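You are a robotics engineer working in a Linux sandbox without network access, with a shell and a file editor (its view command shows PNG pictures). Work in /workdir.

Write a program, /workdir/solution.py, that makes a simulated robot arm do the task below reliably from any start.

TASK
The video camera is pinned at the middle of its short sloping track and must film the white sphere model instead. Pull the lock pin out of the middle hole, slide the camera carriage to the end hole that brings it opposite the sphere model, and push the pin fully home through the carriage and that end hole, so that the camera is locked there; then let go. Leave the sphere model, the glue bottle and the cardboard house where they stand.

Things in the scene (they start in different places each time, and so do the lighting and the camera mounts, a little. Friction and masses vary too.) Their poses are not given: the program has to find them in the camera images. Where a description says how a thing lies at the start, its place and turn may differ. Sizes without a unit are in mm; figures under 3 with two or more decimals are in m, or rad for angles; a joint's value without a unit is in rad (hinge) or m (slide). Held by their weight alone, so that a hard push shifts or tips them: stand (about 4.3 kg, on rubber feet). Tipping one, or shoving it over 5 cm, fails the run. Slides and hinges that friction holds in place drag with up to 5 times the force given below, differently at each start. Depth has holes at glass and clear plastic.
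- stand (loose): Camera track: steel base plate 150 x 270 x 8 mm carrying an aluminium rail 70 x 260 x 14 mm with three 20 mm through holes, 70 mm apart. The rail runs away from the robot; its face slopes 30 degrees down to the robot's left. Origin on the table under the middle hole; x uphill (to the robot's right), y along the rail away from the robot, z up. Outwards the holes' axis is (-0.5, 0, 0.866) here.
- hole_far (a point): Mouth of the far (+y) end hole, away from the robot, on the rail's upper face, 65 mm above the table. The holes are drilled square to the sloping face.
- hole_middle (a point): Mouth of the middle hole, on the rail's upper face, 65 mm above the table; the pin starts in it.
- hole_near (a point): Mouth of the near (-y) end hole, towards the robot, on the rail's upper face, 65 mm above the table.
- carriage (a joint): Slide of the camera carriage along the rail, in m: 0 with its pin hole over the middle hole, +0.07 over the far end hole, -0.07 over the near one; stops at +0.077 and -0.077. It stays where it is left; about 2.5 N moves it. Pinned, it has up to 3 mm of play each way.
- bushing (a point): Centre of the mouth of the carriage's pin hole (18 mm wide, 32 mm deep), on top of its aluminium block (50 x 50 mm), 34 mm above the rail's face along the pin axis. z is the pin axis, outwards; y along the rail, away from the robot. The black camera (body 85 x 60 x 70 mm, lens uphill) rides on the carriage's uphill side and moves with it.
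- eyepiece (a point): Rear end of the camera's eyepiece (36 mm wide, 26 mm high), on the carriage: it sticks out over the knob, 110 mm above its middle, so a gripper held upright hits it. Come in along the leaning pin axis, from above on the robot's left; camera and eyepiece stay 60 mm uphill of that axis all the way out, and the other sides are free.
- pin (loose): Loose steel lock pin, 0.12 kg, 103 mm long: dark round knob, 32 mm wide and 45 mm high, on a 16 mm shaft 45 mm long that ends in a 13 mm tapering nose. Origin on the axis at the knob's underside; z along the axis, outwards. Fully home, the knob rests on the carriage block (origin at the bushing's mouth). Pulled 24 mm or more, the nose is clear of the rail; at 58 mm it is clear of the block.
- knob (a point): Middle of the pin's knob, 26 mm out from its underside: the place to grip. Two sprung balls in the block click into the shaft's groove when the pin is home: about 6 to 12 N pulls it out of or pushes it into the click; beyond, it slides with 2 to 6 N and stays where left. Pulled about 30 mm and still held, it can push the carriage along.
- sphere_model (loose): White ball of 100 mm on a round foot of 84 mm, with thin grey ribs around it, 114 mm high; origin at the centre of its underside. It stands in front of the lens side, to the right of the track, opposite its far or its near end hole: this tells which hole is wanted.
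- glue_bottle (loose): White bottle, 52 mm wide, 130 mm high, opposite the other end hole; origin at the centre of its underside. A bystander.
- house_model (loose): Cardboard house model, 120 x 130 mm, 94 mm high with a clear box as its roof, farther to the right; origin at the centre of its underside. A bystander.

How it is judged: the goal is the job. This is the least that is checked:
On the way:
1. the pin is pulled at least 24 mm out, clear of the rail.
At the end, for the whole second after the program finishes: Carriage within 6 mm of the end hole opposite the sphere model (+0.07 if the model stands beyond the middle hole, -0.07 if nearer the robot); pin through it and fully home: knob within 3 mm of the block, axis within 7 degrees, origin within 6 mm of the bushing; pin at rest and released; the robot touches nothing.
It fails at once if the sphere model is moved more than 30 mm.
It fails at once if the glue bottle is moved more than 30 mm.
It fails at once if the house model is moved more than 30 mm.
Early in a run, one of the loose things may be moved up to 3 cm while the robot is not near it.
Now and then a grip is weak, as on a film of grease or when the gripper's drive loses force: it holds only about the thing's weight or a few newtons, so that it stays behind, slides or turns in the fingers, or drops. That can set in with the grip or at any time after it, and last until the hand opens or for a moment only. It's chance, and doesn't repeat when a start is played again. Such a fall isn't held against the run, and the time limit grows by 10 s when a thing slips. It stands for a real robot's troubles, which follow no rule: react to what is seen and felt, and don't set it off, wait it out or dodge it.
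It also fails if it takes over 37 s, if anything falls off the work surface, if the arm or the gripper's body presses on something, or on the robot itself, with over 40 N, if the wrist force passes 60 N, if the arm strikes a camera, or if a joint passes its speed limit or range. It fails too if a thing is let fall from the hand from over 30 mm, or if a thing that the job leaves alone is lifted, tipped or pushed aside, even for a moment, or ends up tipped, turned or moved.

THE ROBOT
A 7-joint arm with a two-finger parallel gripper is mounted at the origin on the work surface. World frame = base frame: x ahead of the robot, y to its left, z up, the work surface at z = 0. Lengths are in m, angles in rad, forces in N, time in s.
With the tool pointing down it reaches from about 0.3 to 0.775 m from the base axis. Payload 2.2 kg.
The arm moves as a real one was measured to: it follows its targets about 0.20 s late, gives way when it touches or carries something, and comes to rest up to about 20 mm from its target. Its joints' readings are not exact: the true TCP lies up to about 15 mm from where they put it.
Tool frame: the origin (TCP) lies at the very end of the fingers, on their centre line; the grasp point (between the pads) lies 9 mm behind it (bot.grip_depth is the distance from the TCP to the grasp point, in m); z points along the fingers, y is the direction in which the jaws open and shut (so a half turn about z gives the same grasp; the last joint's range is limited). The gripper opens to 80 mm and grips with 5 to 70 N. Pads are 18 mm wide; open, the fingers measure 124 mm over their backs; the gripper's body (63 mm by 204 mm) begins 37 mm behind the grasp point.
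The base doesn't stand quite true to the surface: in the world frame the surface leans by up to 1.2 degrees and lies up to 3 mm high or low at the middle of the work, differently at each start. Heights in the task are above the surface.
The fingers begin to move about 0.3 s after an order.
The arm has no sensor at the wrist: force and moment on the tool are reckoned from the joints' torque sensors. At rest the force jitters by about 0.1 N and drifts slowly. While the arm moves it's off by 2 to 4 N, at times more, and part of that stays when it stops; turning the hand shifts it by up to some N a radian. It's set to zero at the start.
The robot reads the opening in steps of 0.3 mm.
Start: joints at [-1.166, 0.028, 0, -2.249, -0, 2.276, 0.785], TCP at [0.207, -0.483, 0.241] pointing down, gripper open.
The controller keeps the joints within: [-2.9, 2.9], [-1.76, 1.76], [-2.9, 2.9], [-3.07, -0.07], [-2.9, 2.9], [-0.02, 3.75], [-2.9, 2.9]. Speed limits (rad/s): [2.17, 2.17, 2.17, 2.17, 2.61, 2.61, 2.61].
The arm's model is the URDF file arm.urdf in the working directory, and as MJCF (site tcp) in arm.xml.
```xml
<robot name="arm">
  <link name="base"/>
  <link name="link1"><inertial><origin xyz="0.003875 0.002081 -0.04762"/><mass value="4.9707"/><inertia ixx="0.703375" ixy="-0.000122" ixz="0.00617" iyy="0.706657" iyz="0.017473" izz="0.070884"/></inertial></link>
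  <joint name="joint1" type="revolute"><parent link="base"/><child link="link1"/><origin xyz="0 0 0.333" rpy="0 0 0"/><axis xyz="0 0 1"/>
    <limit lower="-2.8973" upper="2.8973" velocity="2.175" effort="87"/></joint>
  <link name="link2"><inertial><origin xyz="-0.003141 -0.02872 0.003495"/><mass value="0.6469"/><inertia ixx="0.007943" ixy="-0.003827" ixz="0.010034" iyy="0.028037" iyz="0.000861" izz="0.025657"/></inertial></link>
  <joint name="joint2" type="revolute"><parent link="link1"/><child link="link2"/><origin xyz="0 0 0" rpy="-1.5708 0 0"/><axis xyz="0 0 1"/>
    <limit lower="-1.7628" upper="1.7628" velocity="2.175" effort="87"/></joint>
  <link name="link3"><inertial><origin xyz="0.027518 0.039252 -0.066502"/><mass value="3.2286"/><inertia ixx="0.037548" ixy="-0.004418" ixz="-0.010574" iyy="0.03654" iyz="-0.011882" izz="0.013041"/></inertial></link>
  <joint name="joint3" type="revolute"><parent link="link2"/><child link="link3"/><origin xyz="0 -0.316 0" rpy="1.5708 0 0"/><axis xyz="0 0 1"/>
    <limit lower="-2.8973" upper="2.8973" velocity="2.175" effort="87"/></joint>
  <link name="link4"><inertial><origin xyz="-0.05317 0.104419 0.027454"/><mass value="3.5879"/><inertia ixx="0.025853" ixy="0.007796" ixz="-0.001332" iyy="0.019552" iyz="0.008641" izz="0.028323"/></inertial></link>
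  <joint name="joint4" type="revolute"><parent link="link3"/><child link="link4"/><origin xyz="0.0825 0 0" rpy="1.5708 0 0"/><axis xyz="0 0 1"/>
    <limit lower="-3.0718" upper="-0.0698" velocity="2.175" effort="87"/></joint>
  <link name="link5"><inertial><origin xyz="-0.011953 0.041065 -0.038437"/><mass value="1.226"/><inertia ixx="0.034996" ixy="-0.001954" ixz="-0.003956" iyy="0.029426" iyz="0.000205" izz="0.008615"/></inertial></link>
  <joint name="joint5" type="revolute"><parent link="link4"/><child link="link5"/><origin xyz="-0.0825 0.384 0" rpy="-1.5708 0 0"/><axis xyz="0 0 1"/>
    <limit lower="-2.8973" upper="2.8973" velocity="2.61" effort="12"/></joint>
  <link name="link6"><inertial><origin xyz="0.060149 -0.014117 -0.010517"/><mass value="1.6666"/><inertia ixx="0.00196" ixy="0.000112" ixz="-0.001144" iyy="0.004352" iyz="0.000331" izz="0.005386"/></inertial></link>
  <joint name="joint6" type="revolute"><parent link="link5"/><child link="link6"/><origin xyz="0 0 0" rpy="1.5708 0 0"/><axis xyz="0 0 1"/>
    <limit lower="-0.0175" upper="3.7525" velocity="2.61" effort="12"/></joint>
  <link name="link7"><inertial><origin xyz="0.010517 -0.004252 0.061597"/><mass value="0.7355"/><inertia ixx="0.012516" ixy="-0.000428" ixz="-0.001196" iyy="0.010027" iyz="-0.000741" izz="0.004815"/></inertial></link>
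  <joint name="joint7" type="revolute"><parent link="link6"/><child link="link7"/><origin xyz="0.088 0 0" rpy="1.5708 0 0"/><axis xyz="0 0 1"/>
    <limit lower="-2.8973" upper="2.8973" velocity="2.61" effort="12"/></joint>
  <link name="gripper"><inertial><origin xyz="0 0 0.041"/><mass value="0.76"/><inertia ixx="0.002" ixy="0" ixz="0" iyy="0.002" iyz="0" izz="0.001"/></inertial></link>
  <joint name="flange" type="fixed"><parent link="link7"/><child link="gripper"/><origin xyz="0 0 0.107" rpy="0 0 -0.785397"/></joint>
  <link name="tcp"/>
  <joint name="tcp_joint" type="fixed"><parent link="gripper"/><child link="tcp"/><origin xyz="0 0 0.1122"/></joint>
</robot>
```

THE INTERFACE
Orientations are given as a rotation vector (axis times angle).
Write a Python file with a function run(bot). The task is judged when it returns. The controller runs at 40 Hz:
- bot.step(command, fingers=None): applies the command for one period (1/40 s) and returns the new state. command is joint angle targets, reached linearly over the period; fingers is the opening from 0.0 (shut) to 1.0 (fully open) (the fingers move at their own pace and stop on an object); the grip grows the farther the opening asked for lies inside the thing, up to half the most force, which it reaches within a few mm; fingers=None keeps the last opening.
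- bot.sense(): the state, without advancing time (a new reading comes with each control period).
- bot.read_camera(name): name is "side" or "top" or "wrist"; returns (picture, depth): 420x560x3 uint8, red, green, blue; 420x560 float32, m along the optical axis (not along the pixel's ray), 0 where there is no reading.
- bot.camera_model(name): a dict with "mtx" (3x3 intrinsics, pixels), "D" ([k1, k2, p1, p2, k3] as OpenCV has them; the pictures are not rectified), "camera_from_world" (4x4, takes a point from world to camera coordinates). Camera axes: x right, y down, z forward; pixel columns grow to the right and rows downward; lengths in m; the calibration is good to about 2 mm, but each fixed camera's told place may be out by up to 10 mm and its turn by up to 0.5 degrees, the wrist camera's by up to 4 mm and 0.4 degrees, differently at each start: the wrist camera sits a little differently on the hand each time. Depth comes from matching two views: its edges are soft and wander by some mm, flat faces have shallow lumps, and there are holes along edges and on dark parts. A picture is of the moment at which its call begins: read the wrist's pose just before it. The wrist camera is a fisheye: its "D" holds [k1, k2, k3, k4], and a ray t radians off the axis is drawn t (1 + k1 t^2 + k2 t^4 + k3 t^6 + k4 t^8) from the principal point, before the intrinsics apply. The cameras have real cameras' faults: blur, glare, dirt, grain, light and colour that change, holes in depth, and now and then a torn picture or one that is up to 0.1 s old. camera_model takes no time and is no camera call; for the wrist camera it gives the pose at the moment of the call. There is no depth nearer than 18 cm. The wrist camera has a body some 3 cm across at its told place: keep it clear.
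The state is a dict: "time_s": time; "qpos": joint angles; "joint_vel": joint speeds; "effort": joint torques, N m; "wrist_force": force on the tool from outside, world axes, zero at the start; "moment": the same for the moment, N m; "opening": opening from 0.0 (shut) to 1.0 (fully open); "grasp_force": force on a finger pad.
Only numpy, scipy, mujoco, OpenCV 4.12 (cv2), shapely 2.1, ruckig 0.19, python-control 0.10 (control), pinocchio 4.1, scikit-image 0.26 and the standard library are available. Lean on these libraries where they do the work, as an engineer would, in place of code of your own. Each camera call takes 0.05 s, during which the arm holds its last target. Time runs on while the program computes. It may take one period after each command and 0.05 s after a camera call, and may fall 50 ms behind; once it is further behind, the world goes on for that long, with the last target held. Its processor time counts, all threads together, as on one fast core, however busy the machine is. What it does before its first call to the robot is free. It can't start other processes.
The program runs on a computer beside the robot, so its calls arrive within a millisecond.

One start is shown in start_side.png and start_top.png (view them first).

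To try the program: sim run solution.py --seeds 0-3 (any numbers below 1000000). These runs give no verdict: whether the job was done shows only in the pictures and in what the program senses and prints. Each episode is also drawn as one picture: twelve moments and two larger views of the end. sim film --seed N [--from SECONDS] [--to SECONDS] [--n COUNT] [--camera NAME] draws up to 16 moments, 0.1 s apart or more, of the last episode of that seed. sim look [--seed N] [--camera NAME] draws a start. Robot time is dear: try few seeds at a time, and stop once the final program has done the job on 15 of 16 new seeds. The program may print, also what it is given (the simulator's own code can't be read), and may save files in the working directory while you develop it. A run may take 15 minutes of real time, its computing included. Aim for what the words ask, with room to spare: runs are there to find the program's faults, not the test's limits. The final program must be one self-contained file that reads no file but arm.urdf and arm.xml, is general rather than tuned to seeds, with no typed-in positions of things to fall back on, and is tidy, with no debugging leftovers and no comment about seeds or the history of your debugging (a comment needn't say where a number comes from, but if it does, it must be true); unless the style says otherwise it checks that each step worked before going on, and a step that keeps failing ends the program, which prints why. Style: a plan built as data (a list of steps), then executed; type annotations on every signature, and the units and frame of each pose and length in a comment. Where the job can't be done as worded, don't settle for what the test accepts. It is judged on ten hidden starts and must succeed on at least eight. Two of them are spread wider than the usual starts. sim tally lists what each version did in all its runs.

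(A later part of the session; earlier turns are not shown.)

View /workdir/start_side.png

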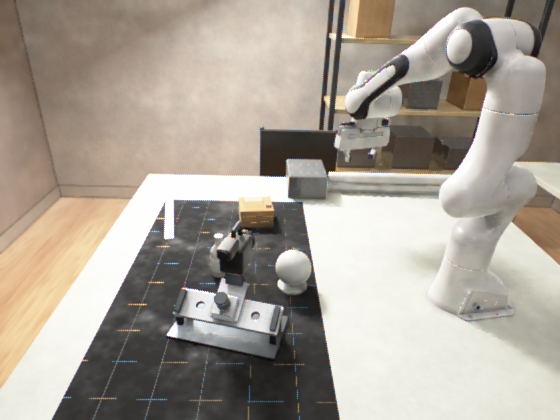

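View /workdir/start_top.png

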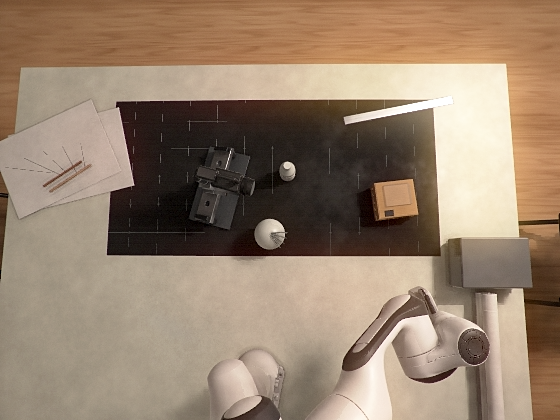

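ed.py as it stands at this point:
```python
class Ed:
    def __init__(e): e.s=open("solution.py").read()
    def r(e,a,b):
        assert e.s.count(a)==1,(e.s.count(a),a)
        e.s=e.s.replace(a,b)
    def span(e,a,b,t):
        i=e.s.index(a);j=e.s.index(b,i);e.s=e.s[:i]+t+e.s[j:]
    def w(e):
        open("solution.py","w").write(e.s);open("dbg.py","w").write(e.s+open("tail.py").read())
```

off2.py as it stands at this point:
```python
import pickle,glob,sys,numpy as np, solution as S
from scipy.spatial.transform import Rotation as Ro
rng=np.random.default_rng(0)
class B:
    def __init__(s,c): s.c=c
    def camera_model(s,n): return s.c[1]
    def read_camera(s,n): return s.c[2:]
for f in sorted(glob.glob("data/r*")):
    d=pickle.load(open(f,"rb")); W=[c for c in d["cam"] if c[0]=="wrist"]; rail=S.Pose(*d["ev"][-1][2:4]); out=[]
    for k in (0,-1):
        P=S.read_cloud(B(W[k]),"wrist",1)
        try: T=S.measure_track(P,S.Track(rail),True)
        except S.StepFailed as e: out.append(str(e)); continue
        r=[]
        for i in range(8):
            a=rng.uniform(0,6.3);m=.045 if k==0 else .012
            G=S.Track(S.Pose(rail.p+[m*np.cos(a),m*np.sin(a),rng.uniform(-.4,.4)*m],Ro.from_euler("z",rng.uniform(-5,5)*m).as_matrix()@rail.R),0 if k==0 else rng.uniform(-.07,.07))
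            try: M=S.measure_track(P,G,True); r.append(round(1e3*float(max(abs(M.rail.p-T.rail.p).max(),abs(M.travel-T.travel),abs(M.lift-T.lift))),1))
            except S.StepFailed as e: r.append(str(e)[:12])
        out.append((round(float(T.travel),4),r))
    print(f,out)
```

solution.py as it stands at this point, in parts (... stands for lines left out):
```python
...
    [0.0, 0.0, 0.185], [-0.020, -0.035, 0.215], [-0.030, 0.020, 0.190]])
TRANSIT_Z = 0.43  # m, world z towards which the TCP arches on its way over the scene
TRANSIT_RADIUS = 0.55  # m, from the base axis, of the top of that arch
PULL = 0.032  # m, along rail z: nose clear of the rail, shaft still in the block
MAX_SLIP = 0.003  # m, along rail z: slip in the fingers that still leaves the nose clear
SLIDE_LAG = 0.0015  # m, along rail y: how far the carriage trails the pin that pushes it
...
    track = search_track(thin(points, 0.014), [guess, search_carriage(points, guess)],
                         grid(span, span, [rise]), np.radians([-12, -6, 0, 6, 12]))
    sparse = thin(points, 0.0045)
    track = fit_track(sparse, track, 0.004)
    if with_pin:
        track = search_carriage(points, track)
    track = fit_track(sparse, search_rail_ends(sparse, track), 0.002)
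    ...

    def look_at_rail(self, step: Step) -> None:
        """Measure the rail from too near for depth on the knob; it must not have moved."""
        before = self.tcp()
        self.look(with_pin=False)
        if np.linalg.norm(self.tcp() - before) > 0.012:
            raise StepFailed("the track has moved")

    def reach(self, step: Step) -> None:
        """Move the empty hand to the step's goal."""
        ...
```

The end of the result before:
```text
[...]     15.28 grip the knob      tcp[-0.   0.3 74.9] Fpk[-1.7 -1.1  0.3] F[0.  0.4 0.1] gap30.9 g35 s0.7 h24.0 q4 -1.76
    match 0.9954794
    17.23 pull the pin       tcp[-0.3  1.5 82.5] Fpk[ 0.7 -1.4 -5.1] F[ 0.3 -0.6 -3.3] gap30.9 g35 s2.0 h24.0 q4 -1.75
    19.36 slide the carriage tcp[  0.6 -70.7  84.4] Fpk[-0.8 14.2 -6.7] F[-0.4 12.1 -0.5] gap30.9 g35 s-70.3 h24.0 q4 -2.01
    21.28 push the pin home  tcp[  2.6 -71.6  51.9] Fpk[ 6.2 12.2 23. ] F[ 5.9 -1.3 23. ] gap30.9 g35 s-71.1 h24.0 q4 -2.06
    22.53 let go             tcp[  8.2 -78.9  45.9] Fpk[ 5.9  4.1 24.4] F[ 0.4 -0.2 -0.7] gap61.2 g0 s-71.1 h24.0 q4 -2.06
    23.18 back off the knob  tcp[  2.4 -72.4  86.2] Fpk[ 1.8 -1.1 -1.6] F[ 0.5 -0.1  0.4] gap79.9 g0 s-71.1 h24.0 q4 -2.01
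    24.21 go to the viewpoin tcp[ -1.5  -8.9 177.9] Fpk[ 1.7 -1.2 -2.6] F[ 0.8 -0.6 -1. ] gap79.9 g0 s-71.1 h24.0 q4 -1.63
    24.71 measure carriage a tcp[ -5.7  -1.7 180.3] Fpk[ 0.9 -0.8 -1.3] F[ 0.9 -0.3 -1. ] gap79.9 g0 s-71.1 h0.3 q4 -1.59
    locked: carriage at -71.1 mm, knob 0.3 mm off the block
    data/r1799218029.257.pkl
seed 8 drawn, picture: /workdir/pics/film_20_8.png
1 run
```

```bash
cd /workdir; python3 - <<'E'
from ed import Ed
e=Ed()
e.r("PULL = 0.032","PULL = 0.031")
e.r("""        before = self.tcp()
        self.look(with_pin=False)
        if np.linalg.norm(self.tcp() - before) > 0.012:
            raise StepFailed("the track has moved")
""","""        tcp, travel = self.tcp(), self.track.travel  # m, rail frame
        self.look(with_pin=False)
        if np.linalg.norm(self.tcp() - tcp) > 0.012 or abs(self.track.travel - travel) > 0.005:
            raise StepFailed("the track is not where it was seen before")
""")
e.r("""    track = fit_track(sparse, track, 0.004)
""","""    for scale in (0.006, 0.003):  # m
        track = fit_track(sparse, track, scale)
""")
e.w()
E
OMP_NUM_THREADS=1 python3 off2.py | cut -c1-170; awk 'length>100{print FILENAME":"FNR}' solution.py; cat solution.py | sed -n '1,400p'
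```

```bash
cd /workdir; sleep 2; sed -n '400,800p' solution.py
```

```text
data/r1799216945.201.pkl [(0.0003, [0.0, 0.0, 0.0, 0.0, 0.0, 0.0, 0.0, 0.0]), (-0.0689, [0.0, 0.0, 0.0, 0.0, 0.0, 0.0, 0.0, 0.0])]
data/r1799216946.366.pkl [(0.0, [0.0, 0.0, 0.0, 0.0, 0.0, 0.0, 0.0, 0.0]), (0.0726, [0.0, 0.0, 0.0, 0.0, 0.0, 0.0, 0.0, 0.0])]
data/r1799217288.752.pkl [(0.0003, [0.0, 0.0, 0.0, 0.0, 0.0, 0.0, 0.0, 0.0]), (-0.0686, [0.0, 0.0, 0.0, 0.0, 0.0, 0.0, 0.0, 0.0])]
data/r1799217289.038.pkl [(-0.0002, [0.0, 0.0, 0.0, 0.0, 0.0, 0.0, 0.0, 0.0]), (0.0698, [0.0, 0.0, 0.0, 0.0, 0.0, 0.0, 0.0, 0.0])]
data/r1799217289.507.pkl [(0.0001, [0.0, 0.0, 0.0, 0.0, 0.0, 0.0, 0.0, 0.0]), (0.0688, [0.0, 0.0, 0.0, 0.0, 0.0, 0.0, 0.0, 0.0])]
data/r1799217291.392.pkl [(0.0001, [0.0, 0.0, 0.0, 0.0, 0.0, 0.0, 0.0, 0.0]), (0.0677, [0.0, 0.0, 0.0, 0.0, 0.0, 0.0, 0.0, 0.0])]
data/r1799217522.693.pkl [(0.0003, [0.0, 0.2, 0.0, 0.0, 0.0, 0.0, 0.0, 0.0]), (-0.069, [0.0, 0.0, 0.0, 0.0, 0.0, 0.0, 0.0, 0.0])]
data/r1799217582.401.pkl [(-0.0004, [0.0, 0.0, 0.0, 0.0, 0.0, 0.0, 0.0, 0.0]), (0.069, [0.0, 0.0, 0.0, 0.0, 0.0, 0.0, 0.0, 0.0])]
data/r1799217632.670.pkl [(0.0002, [0.0, 0.0, 0.0, 0.0, 0.0, 0.0, 0.0, 0.0]), (0.069, [0.0, 0.0, 0.0, 0.0, 0.0, 0.0, 0.0, 0.0])]
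data/r1799217685.675.pkl [(0.0005, [0.0, 0.0, 0.0, 0.0, 0.0, 0.0, 0.0, 0.0]), (-0.0714, [0.0, 0.0, 0.0, 0.0, 0.0, 0.0, 0.0, 0.0])]
data/r1799217728.161.pkl [(-0.0001, [0.0, 0.0, 0.0, 0.0, 0.0, 0.0, 0.0, 0.0]), (0.0674, [0.0, 0.0, 0.0, 0.0, 0.0, 0.0, 0.0, 0.0])]
data/r1799218029.257.pkl [(0.0001, [0.0, 0.0, 0.0, 0.0, 0.0, 0.0, 0.0, 0.0]), (-0.0711, [0.0, 0.0, 0.0, 0.0, 0.0, 0.0, 0.0, 0.0])]
solution.py:292
solution.py:457
solution.py:541
"""Re-pin the video camera's carriage at the end hole opposite the sphere model.

The fixed cameras find the track and the sphere; the wrist camera then measures the track, the
carriage and the pin. From that a plan (a list of steps) is built and executed. The hand then lets
go and looks again: either the camera is locked at the wanted hole, or a new plan is made.

Units: m, rad, N, s. Frames:
  world  the robot's base: x ahead, y left, z up.
  stand  on the table under the middle hole: x uphill (level), y along the rail, z up.
  rail   at the mouth of the middle hole: x up the slope, y along the rail, z out along the pin.
  tool   at the fingertips (TCP): z along the fingers, y along the jaws, x to the wrist camera.
"""
from collections import deque
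from dataclasses import dataclass, replace
from itertools import product
from typing import Any, Callable

import cv2
import mujoco
import numpy as np
import ruckig
from scipy.interpolate import BPoly
from scipy.ndimage import gaussian_filter
from scipy.optimize import least_squares
from scipy.spatial import cKDTree
from scipy.spatial.transform import Rotation

Array = np.ndarray

# The track.
RAIL_IN_STAND = Rotation.from_euler("y", -np.pi / 6).as_matrix()  # rail axes, stand frame
RAIL_ORIGIN = np.array([0.0, 0.0, 0.065])  # m, stand frame
HOLE_PITCH = 0.070  # m, along rail y
BLOCK_TOP = 0.034  # m, rail z
KNOB_RADIUS = 0.016  # m
KNOB_HEIGHT = 0.045  # m, along rail z
# Boxes are (low corner, high corner); those that slide are given with the carriage at the middle.
RAIL_BOXES = np.array([  # m, rail frame: the rail and its two end stops
    [[-0.035, -0.130, -0.014], [0.035, 0.130, 0.0]],
    [[-0.030, -0.126, -0.014], [0.030, -0.112, 0.014]],
    [[-0.030, 0.112, -0.014], [0.030, 0.126, 0.014]]])
CARRIAGE_BOXES = np.array([  # m, rail frame: the carriage's plate and block
    [[-0.027, -0.035, 0.0], [0.075, 0.035, 0.011]],
    [[-0.025, -0.025, 0.0], [0.025, 0.025, BLOCK_TOP]]])
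CAMERA_BOXES = np.array([  # m, stand frame, rough: the video camera's post, body and eyepiece
    [[0.042, -0.020, 0.100], [0.080, 0.020, 0.145]],
    [[0.025, -0.030, 0.142], [0.135, 0.030, 0.212]],
    [[-0.015, -0.026, 0.212], [0.100, 0.010, 0.240]]])
SPHERE_RADIUS = 0.050  # m
SPHERE_CENTRE_HEIGHT = 0.064  # m, above the table
WORK_AREA = np.array([[0.15, -0.50], [0.95, 0.60]])  # m, world x and y: low and high corner
ARM_KEEP_OUT = 0.15  # m, level distance from base or TCP within which points count as the robot

# The job.
GRIP_Z = 0.049  # m, rail z of the TCP with the pads on the middle of a knob that is home
CLOSE_LOOK_Z = 0.125  # m, rail z of the TCP from which the block still has depth readings
VIEWS = np.array([  # m, rail frame: TCP places from which a knob that is home has depth readings
    [0.0, 0.0, 0.185], [-0.020, -0.035, 0.215], [-0.030, 0.020, 0.190]])
TRANSIT_Z = 0.43  # m, world z towards which the TCP arches on its way over the scene
TRANSIT_RADIUS = 0.55  # m, from the base axis, of the top of that arch
PULL = 0.031  # m, along rail z: nose clear of the rail, shaft still in the block
MAX_SLIP = 0.003  # m, along rail z: slip in the fingers that still leaves the nose clear
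SLIDE_LAG = 0.0015  # m, along rail y: how far the carriage trails the pin that pushes it
OVERTRAVEL = 0.022  # m, along rail z: seats the pin even if the pads slide down the knob
LOCKED_TRAVEL = 0.005  # m, along rail y: most a locked carriage may appear off its hole
LOCKED_LIFT = 0.002  # m, along rail z: most a pin that is home may appear lifted
MAX_ATTEMPTS = 4

# The arm.
DT = 0.025  # s, control period
MAX_OPENING = 0.080  # m, between the pads
ELBOW = 3  # index of the elbow joint, which is straight near -0.47 rad
ELBOW_EASY = -0.9  # rad, the straightest elbow planned for
ELBOW_LIMIT = -0.62  # rad, the straightest elbow considered
GRIP_LEAN = np.radians(10.0)  # rad, most the hand may lean towards the eyepiece at the knob
FREE_LEAN = np.radians(20.0)  # rad, the same with the fingertips above a knob that is home
LEAN_PIVOT = 0.025  # m, behind the TCP: the point of a leaning hand that stays on the pin axis
LAG = 0.2  # s, by which the arm trails its commands
SERVO_GAIN = 5.0  # 1/s, on the pose error that the commands under way will not remove
TURN_SPEED = 0.5  # rad/s, of the tool under the servo
JOINT_SPEED = 1.2  # rad/s
STIFFNESS = 550.0  # N/m, about that of the arm at the TCP
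MOVING_FORCE_ERROR = 3.0  # N, of the force reading while the arm moves
RESTING_FORCE_ERROR = 1.0  # N, of the force reading while it hardly moves


class StepFailed(Exception):
    """A step did not have the effect it should have."""


@dataclass(frozen=True)
class Pose:
    """A frame placed in the world."""
    p: Array  # m, origin, world frame
    R: Array  # axes as columns, world frame

    def to_world(self, points: Array) -> Array:
        """Points (m) from this frame to the world frame."""
        return points @ self.R.T + self.p

    def to_local(self, points: Array) -> Array:
        """Points (m) from the world frame to this frame."""
        return (points - self.p) @ self.R

    def error_to(self, goal: "Pose") -> Array:
        """Shift (m) and turn (rad), in world axes, that take this frame to `goal`."""
        return np.r_[goal.p - self.p, Rotation.from_matrix(goal.R @ self.R.T).as_rotvec()]


@dataclass(frozen=True)
class Track:
    """What has been measured of the track."""
    rail: Pose  # the rail frame in the world
    travel: float = 0.0  # m, rail y of the carriage's pin hole
    lift: float = 0.0  # m, along rail z, of the pin from home

    def hand_pose(self, tcp: Array, lean: float) -> Pose:
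        """World tool pose at `tcp` (m, rail frame), `lean` (rad) more upright than the pin.

        The jaws open along the rail and the wrist camera is on the free, downhill side.
        """
        turn = Rotation.from_euler("y", np.pi + lean).as_matrix()
        downhill = np.array([-LEAN_PIVOT * np.sin(lean), 0.0, 0.0])  # m, rail axes
        return Pose(self.rail.to_world(tcp + downhill), self.rail.R @ turn)


# ---------------------------------------------------------------------------------- perception

def camera_pose(model: dict[str, Any]) -> Pose:
    """World pose of a camera, from its model."""
    mount = np.linalg.inv(model["camera_from_world"])
    return Pose(mount[:3, 3], mount[:3, :3])


def read_cloud(bot: Any, camera: str, stride: int) -> Array:
    """Points (m, world frame) from every `stride`-th row and column of one depth picture."""
    model = bot.camera_model(camera)
    depth = bot.read_camera(camera)[1]
    rows, cols = (index * stride for index in np.nonzero(depth[::stride, ::stride] > 0))
    if not len(rows):
        return np.empty((0, 3))
    undistort = cv2.fisheye.undistortPoints if camera == "wrist" else cv2.undistortPoints
    pixels = np.c_[cols, rows].astype(float)[:, None]
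    rays = undistort(pixels, np.asarray(model["mtx"]), np.asarray(model["D"]))[:, 0]
    points = np.c_[rays, np.ones(len(rays))] * depth[rows, cols, None]  # m, camera frame
    return camera_pose(model).to_world(points)


def thin(points: Array, cell: float) -> Array:
    """One of the points (m, any frame) from each cube of side `cell` (m)."""
    keys = np.floor(points / cell).astype(np.int64) @ np.array([1, 1 << 16, 1 << 32])
    return points[np.unique(keys, return_index=True)[1]]


def grid(*axes: Any) -> Array:
    """Every combination of the axes' values, one to a row."""
    return np.stack(np.meshgrid(*axes), axis=-1).reshape(-1, len(axes))


def things_on_table(points: Array) -> Array:
    """Of `points` (m, world frame), those standing on the work area, with z as height above it."""
    points = points[np.all((points[:, :2] > WORK_AREA[0]) & (points[:, :2] < WORK_AREA[1]), axis=1)]
    basis = np.c_[points[:, :2], np.ones(len(points))]
    height = points[:, 2]
    for band in (0.04, 0.015, 0.007):  # m, about the plane fitted so far
        table = np.abs(height) < band
        height = points[:, 2] - basis @ np.linalg.lstsq(basis[table], points[table, 2])[0]
    return np.c_[points[:, :2], height][(height > 0.035) & (height < 0.28)]


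def box_distance(points: Array, boxes: Array) -> Array:
    """Signed distance (m) from points to the union of boxes (both in m, in one frame)."""
    nearest = np.full(points.shape[:-1], np.inf)
    for low, high in boxes:
        x, y, z = (np.maximum(low[i] - points[..., i], points[..., i] - high[i]) for i in range(3))
        outside = np.sqrt(np.maximum(x, 0) ** 2 + np.maximum(y, 0) ** 2 + np.maximum(z, 0) ** 2)
        nearest = np.minimum(nearest, outside + np.minimum(np.maximum(np.maximum(x, y), z), 0))
    return nearest


def mechanism_distance(points: Array, travel: float, lift: float) -> Array:
    """Signed distance (m) from points (m, rail frame) to rail, carriage and knob (see Track)."""
    riding = points - [0.0, travel, 0.0]
    radial = np.hypot(riding[..., 0], riding[..., 1]) - KNOB_RADIUS
    axial = np.abs(riding[..., 2] - BLOCK_TOP - lift - KNOB_HEIGHT / 2) - KNOB_HEIGHT / 2
    boxes = np.minimum(box_distance(points, RAIL_BOXES), box_distance(riding, CARRIAGE_BOXES))
    return np.minimum(boxes, np.maximum(radial, axial))


def outline_distance(points: Array, travel: float, lift: float) -> Array:
    """As mechanism_distance (m, rail frame), with the video camera's rough shape added."""
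    riding = points @ RAIL_IN_STAND.T + RAIL_ORIGIN - [0.0, travel, 0.0]  # m, stand frame
    return np.minimum(mechanism_distance(points, travel, lift), box_distance(riding, CAMERA_BOXES))


def support(distance: Array, tolerance: float) -> Array:
    """Soft count, along the last axis, of the distances (m) within `tolerance` (m)."""
    return np.maximum(1 - (distance / tolerance) ** 2, 0).sum(axis=-1)


def search_track(points: Array, guesses: list[Track], shifts: Array, yaws: Array) -> Track:
    """The guess that, shifted (m, world) and turned (rad, about z), best fits points (m, world)."""
    candidates = []
    for guess, yaw in product(guesses, yaws):
        rail = Pose(guess.rail.p, Rotation.from_euler("z", yaw).as_matrix() @ guess.rail.R)
        local = rail.to_local(points)[None] - (shifts @ rail.R)[:, None]  # m, rail frame
        score = support(outline_distance(local, guess.travel, guess.lift), 0.015)
        best = Pose(rail.p + shifts[score.argmax()], rail.R)
        candidates.append((score.max(), replace(guess, rail=best)))
    return max(candidates, key=lambda candidate: candidate[0])[1]


def find_track(things: Array) -> Track:
    """Rough pose of the track among `things` (m, world frame); its camera is the tallest thing."""
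    tall = things[things[:, 2] > 0.16]
    if len(tall) < 30:
        raise StepFailed("the video camera is not in sight")
    crowd = cKDTree(tall).query_ball_point(tall, 0.07, return_length=True)
    centre = tall[crowd.argmax(), :2]  # m, world x and y
    near = things[np.linalg.norm(things[:, :2] - centre, axis=1) < 0.20]
    wide, fine = np.linspace(-0.1, 0.1, 11), np.linspace(-0.018, 0.018, 7)  # m, world x and y
    track = Track(Pose(np.r_[centre, 0.0] + RAIL_ORIGIN, RAIL_IN_STAND))
    running_away = np.radians(np.arange(-150, -29, 12))  # rad, yaws with rail y away from the robot
    track = search_track(thin(near, 0.022), [track], grid(wide, wide, [0.0]), running_away)
    track = search_track(thin(near, 0.012), [track], grid(fine, fine, [0.0]),
                         np.radians(np.arange(-12, 13, 3)))
    if support(box_distance(track.rail.to_local(near), RAIL_BOXES), 0.015) < 150:
        raise StepFailed("the rail is not in sight")
    return track


def find_wanted_hole(things: Array, track: Track) -> float:
    """Rail y (m) of the end hole opposite the sphere among `things` (m, world frame)."""
    stand = Pose(track.rail.p - RAIL_ORIGIN, track.rail.R @ RAIL_IN_STAND.T)
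    apart = outline_distance(track.rail.to_local(things), track.travel, track.lift) > 0.02
    points = stand.to_local(thin(things[apart & (things[:, 2] > 0.05)], 0.008))  # m, stand frame
    centres = grid(np.arange(0.10, 0.42, 0.01), np.arange(-0.22, 0.225, 0.01),
                   [SPHERE_CENTRE_HEIGHT])  # m, stand frame: the lens side of the track
    offset = points[None] - centres[:, None]
    level = np.hypot(offset[..., 0], offset[..., 1])
    on_ball = np.abs(np.hypot(level, offset[..., 2]) - SPHERE_RADIUS) < 0.011
    score = on_ball.sum(axis=1) - (~on_ball & (level < 1.6 * SPHERE_RADIUS)).sum(axis=1)
    side = np.sign(centres[score.argmax(), 1])
    rival = score[centres[:, 1] * side < 0.02].max()
    if score.max() < max(60, 1.4 * rival):
        raise StepFailed("cannot tell which hole the sphere model stands opposite")
    return float(side * HOLE_PITCH)


def fit_track(points: Array, guess: Track, scale: float) -> Track:
    """Fit rail pose, travel and lift to points (m, world frame) with noise of about `scale` (m)."""
    local = guess.rail.to_local(points)
    local = local[np.abs(mechanism_distance(local, guess.travel, guess.lift)) < 5 * scale]
    if len(local) < 200:
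        raise StepFailed("the wrist camera does not see the track")

    def residuals(x: Array) -> Array:
        """Misfits (m) for changes x: shift (m), turn (rad) in the rail frame; travel, lift (m)."""
        moved = (local - x[:3]) @ Rotation.from_rotvec(x[3:6]).as_matrix()
        return np.r_[mechanism_distance(moved, guess.travel + x[6], guess.lift + x[7]), 0.05 * x]

    x = least_squares(residuals, np.zeros(8), loss="cauchy", f_scale=scale, ftol=1e-3, max_nfev=15,
                      x_scale=[0.01] * 3 + [0.1] * 3 + [0.01] * 2).x
    rail = Pose(guess.rail.to_world(x[:3]), guess.rail.R @ Rotation.from_rotvec(x[3:6]).as_matrix())
    return Track(rail, guess.travel + x[6], guess.lift + x[7])


def search_carriage(points: Array, track: Track) -> Track:
    """The track with the travel and lift that best fit points (m, world frame)."""
    local = track.rail.to_local(points)
    local = local[(np.abs(local[:, 0]) < 0.035) & (local[:, 2] > 0.02)]
    travel = max(np.arange(-0.08, 0.081, 0.004),  # m, rail y
                 key=lambda y: support(mechanism_distance(local, y, track.lift), 0.006))
    lift = max(np.arange(0.0, 0.056, 0.002),  # m, along rail z
               key=lambda z: support(mechanism_distance(local, travel, z), 0.004))
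    return Track(track.rail, travel, lift)


def search_rail_ends(points: Array, track: Track) -> Track:
    """The track with its rail moved lengthwise under the carriage to fit points (m, world)."""
    local = track.rail.to_local(points)  # m, rail frame
    shift = max(np.arange(-0.04, 0.041, 0.004), key=lambda y: support(  # m, along rail y
        mechanism_distance(local - [0.0, y, 0.0], track.travel - y, track.lift), 0.004))
    rail = Pose(track.rail.to_world(np.array([0.0, shift, 0.0])), track.rail.R)
    return Track(rail, track.travel - shift, track.lift)


def measure_track(cloud: Array, guess: Track, with_pin: bool) -> Track:
    """The track in a wrist cloud (m, world frame); unless `with_pin`, the guess's lift is kept."""
    offset = cloud - guess.rail.p
    local = guess.rail.to_local(cloud)
    near = (np.abs(local[:, 0]) < 0.15) & (np.abs(local[:, 1]) < 0.19) & (np.abs(offset[:, 2]) < 0.2)
    if near.sum() < 500:
        raise StepFailed("the wrist camera has no depth around the track")
    table_z = np.percentile(cloud[near, 2], 10)  # m, world frame
    points = thin(cloud[near & (cloud[:, 2] > table_z + 0.03)], 0.0025)
    span = np.linspace(-0.048, 0.048, 9)  # m, world x and y
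    rise = table_z + RAIL_ORIGIN[2] - guess.rail.p[2]  # m, world z
    track = search_track(thin(points, 0.014), [guess, search_carriage(points, guess)],
                         grid(span, span, [rise]), np.radians([-12, -6, 0, 6, 12]))
    sparse = thin(points, 0.0045)
    for scale in (0.006, 0.003):  # m
        track = fit_track(sparse, track, scale)
    if with_pin:
        track = search_carriage(points, track)
    track = fit_track(sparse, search_rail_ends(sparse, track), 0.002)
    track = fit_track(points, track, 0.001)
    local = track.rail.to_local(points)
    on_face = (np.abs(local[:, 0]) < 0.035) & (np.abs(local[:, 2]) < 0.003)
    over_rail = (np.abs(local[:, 0]) < 0.03) & (np.abs(local[:, 1]) < 0.13) & (local[:, 2] > -0.01)
    misfit = np.abs(mechanism_distance(local[over_rail], track.travel, track.lift))
    if on_face.sum() < 300 or np.mean(misfit < 0.003) < 0.8:
        raise StepFailed("what the wrist camera sees does not match the track")
    if not with_pin:
        return replace(track, lift=guess.lift)
    on_axis = np.hypot(local[:, 0], local[:, 1] - track.travel) < 0.8 * KNOB_RADIUS
    lifts = local[on_axis, 2] - BLOCK_TOP - KNOB_HEIGHT  # m, along rail z
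    lifts = lifts[np.abs(lifts - track.lift) < 0.004]
    if len(lifts) < 10:
        raise StepFailed("the knob is not to be seen on the carriage")
    return replace(track, lift=float(np.median(lifts)))


def knob_pixels(model: dict[str, Any], track: Track) -> Array:
    """Wrist camera pixels that unwrap the knob's downhill side, a row to each mm along the pin."""
    along, around = np.meshgrid(np.arange(0.010, KNOB_HEIGHT + 0.004, 0.001),  # m, from underside
                                np.linspace(-0.8, 0.8, 25), indexing="ij")  # rad, from downhill
    surface = np.stack([-KNOB_RADIUS * np.cos(around), track.travel + KNOB_RADIUS * np.sin(around),
                        BLOCK_TOP + track.lift + along], axis=-1)  # m, rail frame
    points = camera_pose(model).to_local(track.rail.to_world(surface))  # m, camera frame
    pixels = cv2.fisheye.projectPoints(points.reshape(1, -1, 3), np.zeros(3), np.zeros(3),
                                       np.asarray(model["mtx"]), np.asarray(model["D"]))[0]
    return pixels.reshape(*along.shape, 2).astype(np.float32)


def read_knob_edges(bot: Any, pixels: Array) -> Array:
    """The edges that ring the held knob, from the median of three wrist pictures at `pixels`."""
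    strips = [cv2.remap(bot.read_camera("wrist")[0], pixels, None, cv2.INTER_LINEAR).mean(axis=2)
              for _ in range(3)]
    brightness = np.log(np.median(strips, axis=0) + 20.0)
    return gaussian_filter(brightness, (1.2, 2.0), order=(1, 0)).astype(np.float32)


def retried(sense: Callable[[], Any], tries: int = 3) -> Any:
    """The first result of `sense` that passes its own checks."""
    for _ in range(tries - 1):
        try:
            return sense()
        except StepFailed as fault:
            print(f"looking again: {fault}")
    return sense()


# -------------------------------------------------------------------------------------- motion

def capped(vector: Array, length: float) -> Array:
    """The vector, shortened to at most `length` (in its own unit)."""
    return vector / max(1.0, np.linalg.norm(vector) / length)


def profile(length: float, speed: float, accel: float) -> ruckig.Trajectory:
    """Rest-to-rest motion over `length` (m or rad) within `speed` (per s) and `accel` (per s^2)."""
    request, trajectory = ruckig.InputParameter(1), ruckig.Trajectory(1)
    request.current_position, request.target_position = [0.0], [length]
    request.max_velocity, request.max_acceleration, request.max_jerk = [speed], [accel], [8 * accel]
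    ruckig.Ruckig(1).calculate(request, trajectory)
    return trajectory


class Kinematics:
    """Forward and inverse kinematics of the TCP."""

    def __init__(self) -> None:
        self.model = mujoco.MjModel.from_xml_path("arm.xml")
        self.data = mujoco.MjData(self.model)
        self.low = self.model.jnt_range[:, 0] + 0.15  # rad
        self.high = self.model.jnt_range[:, 1] - 0.15  # rad

    def forward(self, q: Array) -> Pose:
        """World tool pose at joint angles `q` (rad)."""
        self.data.qpos[:] = q
        mujoco.mj_kinematics(self.model, self.data)
        site = self.data.site("tcp")
        return Pose(site.xpos.copy(), site.xmat.reshape(3, 3).copy())

    def jacobian(self, q: Array) -> Array:
        """Tool shift (m) and turn (rad), in world axes, per rad of each joint at `q` (rad)."""
        self.forward(q)
        mujoco.mj_comPos(self.model, self.data)
        jacobian = np.zeros((6, 7))
        mujoco.mj_jacSite(self.model, self.data, jacobian[:3], jacobian[3:],
                          self.model.site("tcp").id)
        return jacobian

    def joint_step(self, q: Array, motion: Array) -> Array:
        """Joint changes (rad) at `q` for a small tool shift (m) and turn (rad) in world axes."""
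        jacobian = self.jacobian(q)
        return jacobian.T @ np.linalg.solve(jacobian @ jacobian.T + 2e-4 * np.eye(6), motion)

    def posture(self, goal: Pose, q: Array) -> Array:
```

```text
    def posture(self, goal: Pose, q: Array) -> Array:
        """Joint angles (rad) for a world tool pose, from `q`: elbow bent, upper arm untwisted."""
        for _ in range(30):
            spare = np.linalg.svd(self.jacobian(q))[2][-1]
            step = self.joint_step(q, self.forward(q).error_to(goal))
            step -= 0.6 * spare * (spare[ELBOW] + 0.5 * q[2] * spare[2])
            q = np.clip(q + capped(step, 0.3), self.low, self.high)
            q[ELBOW] = min(q[ELBOW], ELBOW_LIMIT)
        return q


class Arm:
    """The robot, with a Cartesian servo that works off its friction, sag and give."""

    def __init__(self, bot: Any) -> None:
        self.kinematics = Kinematics()
        self.bot = bot
        self.state = bot.sense()
        self.command = np.array(self.state["qpos"])  # rad
        self.under_way = deque(maxlen=round(LAG / DT))  # m and rad, world axes: latest tool motions
        self.readings = deque([self.state["wrist_force"]], maxlen=5)  # N, world frame
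        self.force_zero = np.zeros(3)  # N, world frame

    def tool(self) -> Pose:
        """World tool pose according to the joint readings."""
        return self.kinematics.forward(self.state["qpos"])

    def force(self) -> Array:
        """Force on the tool (N, world frame) since the last zeroing, without impact spikes."""
        return np.median(self.readings, axis=0) - self.force_zero

    def zero_force(self) -> None:
        """Take the present force reading as zero; the hand must be touching nothing."""
        self.force_zero = np.median(self.readings, axis=0)

    def gap(self) -> float:
        """Distance (m) between the pads."""
        return self.state["opening"] * MAX_OPENING

    def drive(self, motion: Array, fingers: float | None = None) -> None:
        """Advance the command for one period by a tool shift (m) and turn (rad) in world axes."""
        kinematics = self.kinematics
        step = kinematics.joint_step(self.state["qpos"], motion)
        share = 1.0 / max(1.0, np.abs(step).max() / (JOINT_SPEED * DT))
        self.command = np.clip(self.command + share * step, kinematics.low, kinematics.high)
        self.under_way.append(share * motion)
        self.state = self.bot.step(self.command, fingers)
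        self.readings.append(self.state["wrist_force"])

    def hold(self, fingers: float | None = None) -> None:
        """Keep the command for one period."""
        self.drive(np.zeros(6), fingers)

    def servo(self, goal: Pose, heading: Array, speed: float) -> None:
        """One period towards a world tool pose, at most at `speed` (m/s) along world `heading`."""
        twist = SERVO_GAIN * (self.tool().error_to(goal) - sum(self.under_way))
        along = twist[:3] @ heading  # m/s
        velocity = np.clip(along, -speed, speed) * heading + capped(twist[:3] - along * heading, 0.1)
        self.drive(DT * np.r_[velocity, capped(twist[3:], TURN_SPEED)])

    def settle(self) -> None:
        """Hold still until the arm has been at rest for longer than a picture can be old."""
        resting = 0
        for _ in range(round(1.0 / DT)):
            self.hold()
            resting = resting + 1 if np.abs(self.state["joint_vel"]).max() < 0.02 else 0
            if resting >= 5:
                return

    def arch_to(self, goal: Pose) -> None:
        """Swing to a world tool pose in an arch that clears everything on the table."""
        overhead = [self.command]
        for end in (self.tool(), goal):
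            level = end.p[:2] * min(1.0, TRANSIT_RADIUS / np.linalg.norm(end.p[:2]))  # m, world
            overhead.append(self.kinematics.posture(Pose(np.r_[level, TRANSIT_Z], end.R),
                                                    overhead[-1]))
        corners = [*overhead, overhead[-1], self.kinematics.posture(goal, overhead[-1])]
        curve = BPoly(np.array(corners)[:, None], [0.0, 1.0])
        knots = np.linspace(0.0, 1.0, 400)
        arc = np.r_[0.0, np.linalg.norm(np.diff(curve(knots), axis=0), axis=1).cumsum()]  # rad
        timing = profile(arc[-1], JOINT_SPEED, accel=2.2)
        for t in np.arange(DT, timing.duration + DT, DT):
            self.command = curve(np.interp(timing.at_time(t)[0][0], arc, knots))
            self.hold(fingers=1.0)
        self.settle()


# ---------------------------------------------------------------------------------------- plan

@dataclass(frozen=True)
class Step:
    """One step of a plan: `action` is the Job method that carries it out and checks it."""
    name: str
    action: Callable[["Job", "Step"], None]
    tcp: tuple[float, float, float] = (0.0, 0.0, 0.0)  # m, rail frame: goal of the empty hand
    shift: tuple[float, float, float] = (0.0, 0.0, 0.0)  # m, rail axes: motion of the held pin
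    speed: float = 0.0  # m/s
    force: float = 0.0  # N, the resistance at which the motion stops
    tolerance: float = 0.0015  # m, from the goal, within which the motion has arrived


def plan_cross() -> list[Step]:
    """Steps that bring the hand from its start to just above the first viewpoint."""
    x, y, z = VIEWS[0]  # m, rail frame
    return [Step("cross to the track", Job.swing, tcp=(x, y, z + 0.012), tolerance=0.05)]


def plan_repin(track: Track, hole: float) -> list[Step]:
    """Steps that take the pin from where it was seen to home in the hole at rail y `hole` (m)."""
    lift = max(track.lift, 0.0)  # m, along rail z
    way = hole - track.travel  # m, along rail y
    steps = [
        Step("line up with the pin", Job.reach, tcp=(0.0, track.travel, CLOSE_LOOK_Z + lift),
             speed=0.15, force=15.0, tolerance=0.004),
        Step("check the track's pose", Job.look_at_rail),
        Step("straddle the knob", Job.reach, tcp=(0.0, track.travel, GRIP_Z + lift),
             speed=0.09, force=12.0, tolerance=0.003),
        Step("grip the knob", Job.grip),
    ]
    if abs(way) > LOCKED_TRAVEL or lift > PULL / 2:
        steps += [
            Step("pull the pin", Job.pull, shift=(0.0, 0.0, PULL - lift), speed=0.035, force=28.0),
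            Step("slide the carriage", Job.carry, shift=(0.0, way + np.sign(way) * SLIDE_LAG, 0.0),
                 speed=0.06, force=22.0),
        ]
        lift = PULL
    return steps + [Step("push the pin home", Job.seat, shift=(0.0, 0.0, -lift),
                         speed=0.04, force=22.0)]


def plan_let_go(tcp: Array, lift: float) -> list[Step]:
    """Steps that free the hand at `tcp` (m, rail frame) from a pin at most `lift` (m) out."""
    clear_z = max(tcp[2], BLOCK_TOP + KNOB_HEIGHT + lift + 0.015)  # m, rail z
    return [
        Step("let go", Job.release),
        Step("back off the knob", Job.reach, tcp=(tcp[0], tcp[1], clear_z),
             speed=0.12, force=20.0, tolerance=0.008),
    ]


def plan_inspect(view: Array, lift: float) -> list[Step]:
    """Steps that measure a pin at most `lift` (m) out, from that far above `view` (m, rail frame)."""
    return [
        Step("go to the viewpoint", Job.reach, tcp=(view[0], view[1], view[2] + lift),
             speed=0.18, force=20.0, tolerance=0.012),
        Step("measure carriage and pin", Job.look_at_pin),
    ]


class Job:
    """Executes plans on the arm and keeps what is known of the track."""

    def __init__(self, bot: Any) -> None:
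        self.arm = Arm(bot)
        self.track, self.hole = retried(self.survey)  # hole: m, rail y
        self.grip_lean = max(self.least_lean((0.0, y, GRIP_Z + PULL))  # rad, see Track.hand_pose
                             for y in (0.0, self.hole))
        self.aim = self.arm.tool()  # world tool pose last aimed for
        self.most_lift = 0.0  # m, along rail z: the farthest out the pin may now be

    def execute(self, plan: list[Step]) -> None:
        """Carry out the steps in order; the first that fails its check raises StepFailed."""
        for step in plan:
            try:
                step.action(self, step)
            except StepFailed as fault:
                raise StepFailed(f"{step.name}: {fault}") from None

    def survey(self) -> tuple[Track, float]:
        """The track, roughly, and the wanted hole's rail y (m), from the fixed cameras."""
        things = np.vstack([things_on_table(read_cloud(self.arm.bot, camera, stride))
                            for camera, stride in (("top", 1), ("side", 2))])
        robot = np.array([[0.0, 0.0], self.arm.tool().p[:2]])  # m, world x and y
        things = thin(things[cKDTree(robot).query(things[:, :2])[0] > ARM_KEEP_OUT], 0.006)
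        track = find_track(things)
        return track, find_wanted_hole(things, track)

    def least_lean(self, tcp: Array) -> float:
        """The least lean (rad) of the hand that brings `tcp` (m, rail frame) into easy reach."""
        most = FREE_LEAN if tcp[2] > BLOCK_TOP + KNOB_HEIGHT + 0.01 else GRIP_LEAN
        q = self.arm.state["qpos"]
        for lean in np.linspace(0.0, most, 6):
            q = self.arm.kinematics.posture(self.track.hand_pose(tcp, lean), q)
            if q[ELBOW] < ELBOW_EASY:
                break
        return lean

    def hand_goal(self, tcp: Array) -> Pose:
        """World tool pose for `tcp` (m, rail frame), leaning as much as reach demands."""
        return self.track.hand_pose(tcp, max(self.grip_lean, self.least_lean(tcp)))

    def tcp(self) -> Array:
        """Position of the TCP (m, rail frame)."""
        return self.track.rail.to_local(self.arm.tool().p)

    def locked(self) -> bool:
        """Whether the pin was last seen home in the wanted hole."""
        return abs(self.track.travel - self.hole) < LOCKED_TRAVEL and self.track.lift < LOCKED_LIFT

    def holds_knob(self) -> bool:
        """Whether the pads press firmly on something as wide as the knob."""
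        return abs(self.arm.gap() - 2 * KNOB_RADIUS) < 0.004 and self.arm.state["grasp_force"] > 8.0

    def give(self, ignored: float) -> Array:
        """Retreat (m, rail axes) that would ease the force on each axis to `ignored` (N)."""
        force = self.arm.force() @ self.track.rail.R  # N, rail axes
        return (force - np.clip(force, -ignored, ignored)) / STIFFNESS

    def relax(self) -> None:
        """Give way in every direction for one period, without turning the hand."""
        eased = self.track.rail.to_world(self.tcp() + self.give(RESTING_FORCE_ERROR))  # m, world
        self.arm.servo(Pose(eased, self.aim.R), heading=np.zeros(3), speed=0.0)

    def move(self, goal: Pose, step: Step, holding: bool) -> bool:
        """Go straight to a world tool pose; False if the step's force is met first.

        While `holding`, the hand gives way sideways, so that the mechanism guides it, and the grip
        is watched.
        """
        way = goal.p - (self.aim if holding else self.arm.tool()).p  # m, world axes
        self.aim = goal
        length = max(np.linalg.norm(way), 1e-6)  # m
        heading = way / length
        soft = holding * (np.abs(heading @ self.track.rail.R) < 0.5)
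        loose = 0
        for _ in range(round((length / step.speed + 2.5) / DT)):
            force = self.arm.force()
            if -force @ heading > step.force or np.linalg.norm(force) > step.force + 10.0:
                return False
            loose = loose + 1 if holding and not self.holds_knob() else 0
            if loose > 3:
                raise StepFailed("the grip on the knob was lost")
            error = goal.p - self.arm.tool().p  # m, world axes
            left = error @ heading if holding else np.linalg.norm(error)  # m
            if left < step.tolerance:
                return True
            eased = goal.p + self.track.rail.R @ (soft * self.give(MOVING_FORCE_ERROR))  # m, world
            self.arm.servo(Pose(eased, goal.R), heading, step.speed)
        if left > 3 * step.tolerance:
            raise StepFailed(f"the hand stalled {1000 * left:.0f} mm from its goal")
        return True

    def look(self, with_pin: bool) -> None:
        """Measure the track with the wrist camera."""
        self.arm.settle()
        self.track = retried(
            lambda: measure_track(read_cloud(self.arm.bot, "wrist", 1), self.track, with_pin))
        self.most_lift = max(self.track.lift, 0.0)

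    # The actions that steps can name.

    def swing(self, step: Step) -> None:
        """Cross the table to the step's goal."""
        self.arm.arch_to(self.hand_goal(step.tcp))
        if np.linalg.norm(self.tcp() - step.tcp) > step.tolerance:
            raise StepFailed("the hand did not arrive")

    def look_at_pin(self, step: Step) -> None:
        """Measure rail, carriage and pin."""
        self.look(with_pin=True)

    def look_at_rail(self, step: Step) -> None:
        """Measure the rail from too near for depth on the knob; it must not have moved."""
        tcp, travel = self.tcp(), self.track.travel  # m, rail frame
        self.look(with_pin=False)
        if np.linalg.norm(self.tcp() - tcp) > 0.012 or abs(self.track.travel - travel) > 0.005:
            raise StepFailed("the track is not where it was seen before")

    def reach(self, step: Step) -> None:
        """Move the empty hand to the step's goal."""
        self.arm.zero_force()
        if not self.move(self.hand_goal(step.tcp), step, holding=False):
            raise StepFailed("the hand ran into something")

    def grip(self, step: Step) -> None:
        """Close on the knob, letting it centre the hand."""
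        for _ in range(round(0.3 / DT)):  # the fingers have not begun to move yet
            self.arm.hold(fingers=0.0)
        self.arm.zero_force()
        held = 0
        for _ in range(round(1.3 / DT)):
            self.relax()
            held = held + 1 if self.holds_knob() else 0
            if held >= 8:
                self.aim = Pose(self.arm.tool().p, self.aim.R)
                return
        raise StepFailed(f"no firm hold, with the pads {1000 * self.arm.gap():.0f} mm apart")

    def move_pin(self, shift: Array, step: Step) -> tuple[bool, Array]:
        """Move the held pin by `shift` (m, rail axes): whether unhindered, and the way left (m)."""
        start = self.tcp()
        goal = Pose(self.aim.p + self.track.rail.R @ shift, self.aim.R)
        try:
            free = self.move(goal, step, holding=True)
        finally:
            made = self.tcp() - start  # m, rail axes
            self.track = replace(self.track, travel=self.track.travel + made[1])
            self.most_lift += max(made[2], 0.0)
        return free, self.track.rail.to_local(goal.p) - self.tcp()

    def carry(self, step: Step) -> None:
        """Move the held pin by the step's shift."""
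        free, left = self.move_pin(np.array(step.shift), step)
        if not free or np.linalg.norm(left) > 0.01:
            raise StepFailed(f"held back {1000 * np.linalg.norm(left):.0f} mm from the goal")

    def pull(self, step: Step) -> None:
        """Draw the pin out, and see that the knob has not slid in the fingers.

        Force cannot tell: a pin still in the rail drags the stand nearly as easily as a stiff
        carriage slides.
        """
        pixels = knob_pixels(self.arm.bot.camera_model("wrist"), self.track)
        before = read_knob_edges(self.arm.bot, pixels)
        self.carry(step)
        for _ in range(round(0.25 / DT)):  # gives the stand its full weight back
            self.relax()
        after = read_knob_edges(self.arm.bot, pixels)
        rows = round(1000 * MAX_SLIP)
        match = cv2.matchTemplate(after, before[rows:-rows], cv2.TM_CCOEFF_NORMED).max()
        if match < 0.55:
            raise StepFailed("the knob slid in the fingers")

    def seat(self, step: Step) -> None:
        """Push the pin in until it stops, which must not be short of the step's shift."""
        free, left = self.move_pin(np.array(step.shift) - [0.0, 0.0, OVERTRAVEL], step)
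        short = -left[2] - OVERTRAVEL  # m, along rail z
        if free:
            raise StepFailed("the pin met no stop")
        if short > 0.004:
            raise StepFailed(f"the pin stopped {1000 * short:.0f} mm short of home")
        self.most_lift = max(-short, 0.0)

    def release(self, step: Step) -> None:
        """Take the load off the pin and open the fingers."""
        for _ in range(round(1.5 / DT)):
            if np.linalg.norm(self.arm.force()) < 8.0:
                break
            self.relax()
        self.arm.hold(fingers=1.0)
        for _ in range(round(1.5 / DT)):
            if self.arm.gap() > 0.75 * MAX_OPENING:
                return
            if self.holds_knob():
                self.relax()
            else:
                self.arm.hold()
        raise StepFailed("the fingers do not open")


def inspect(job: Job) -> None:
    """Measure carriage and pin, from one viewpoint after another until it works."""
    views = iter(VIEWS)
    retried(lambda: job.execute(plan_inspect(next(views), job.most_lift)), tries=len(VIEWS))


def repin(job: Job) -> None:
    """Plan, act and inspect until the camera is seen locked at the wanted hole."""
    job.execute(plan_cross())
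    inspect(job)
    for attempt in range(1, MAX_ATTEMPTS + 1):
        reason = "the pin is not seen home in the wanted hole"
        try:
            job.execute(plan_repin(job.track, job.hole))
        except StepFailed as fault:
            reason = str(fault)
        job.execute(plan_let_go(job.tcp(), job.most_lift))
        inspect(job)
        if job.locked():
            return
        print(f"attempt {attempt} failed: {reason}")
    raise StepFailed(f"{MAX_ATTEMPTS} attempts failed, the last with: {reason}")


def run(bot: Any) -> None:
    """Do the job and print how it ended."""
    try:
        job = Job(bot)
        repin(job)
    except StepFailed as fault:
        print(f"giving up: {fault}")
    else:
        print(f"locked: carriage at {1000 * job.track.travel:+.1f} mm, "
              f"knob {1000 * job.track.lift:.1f} mm off the block")
```

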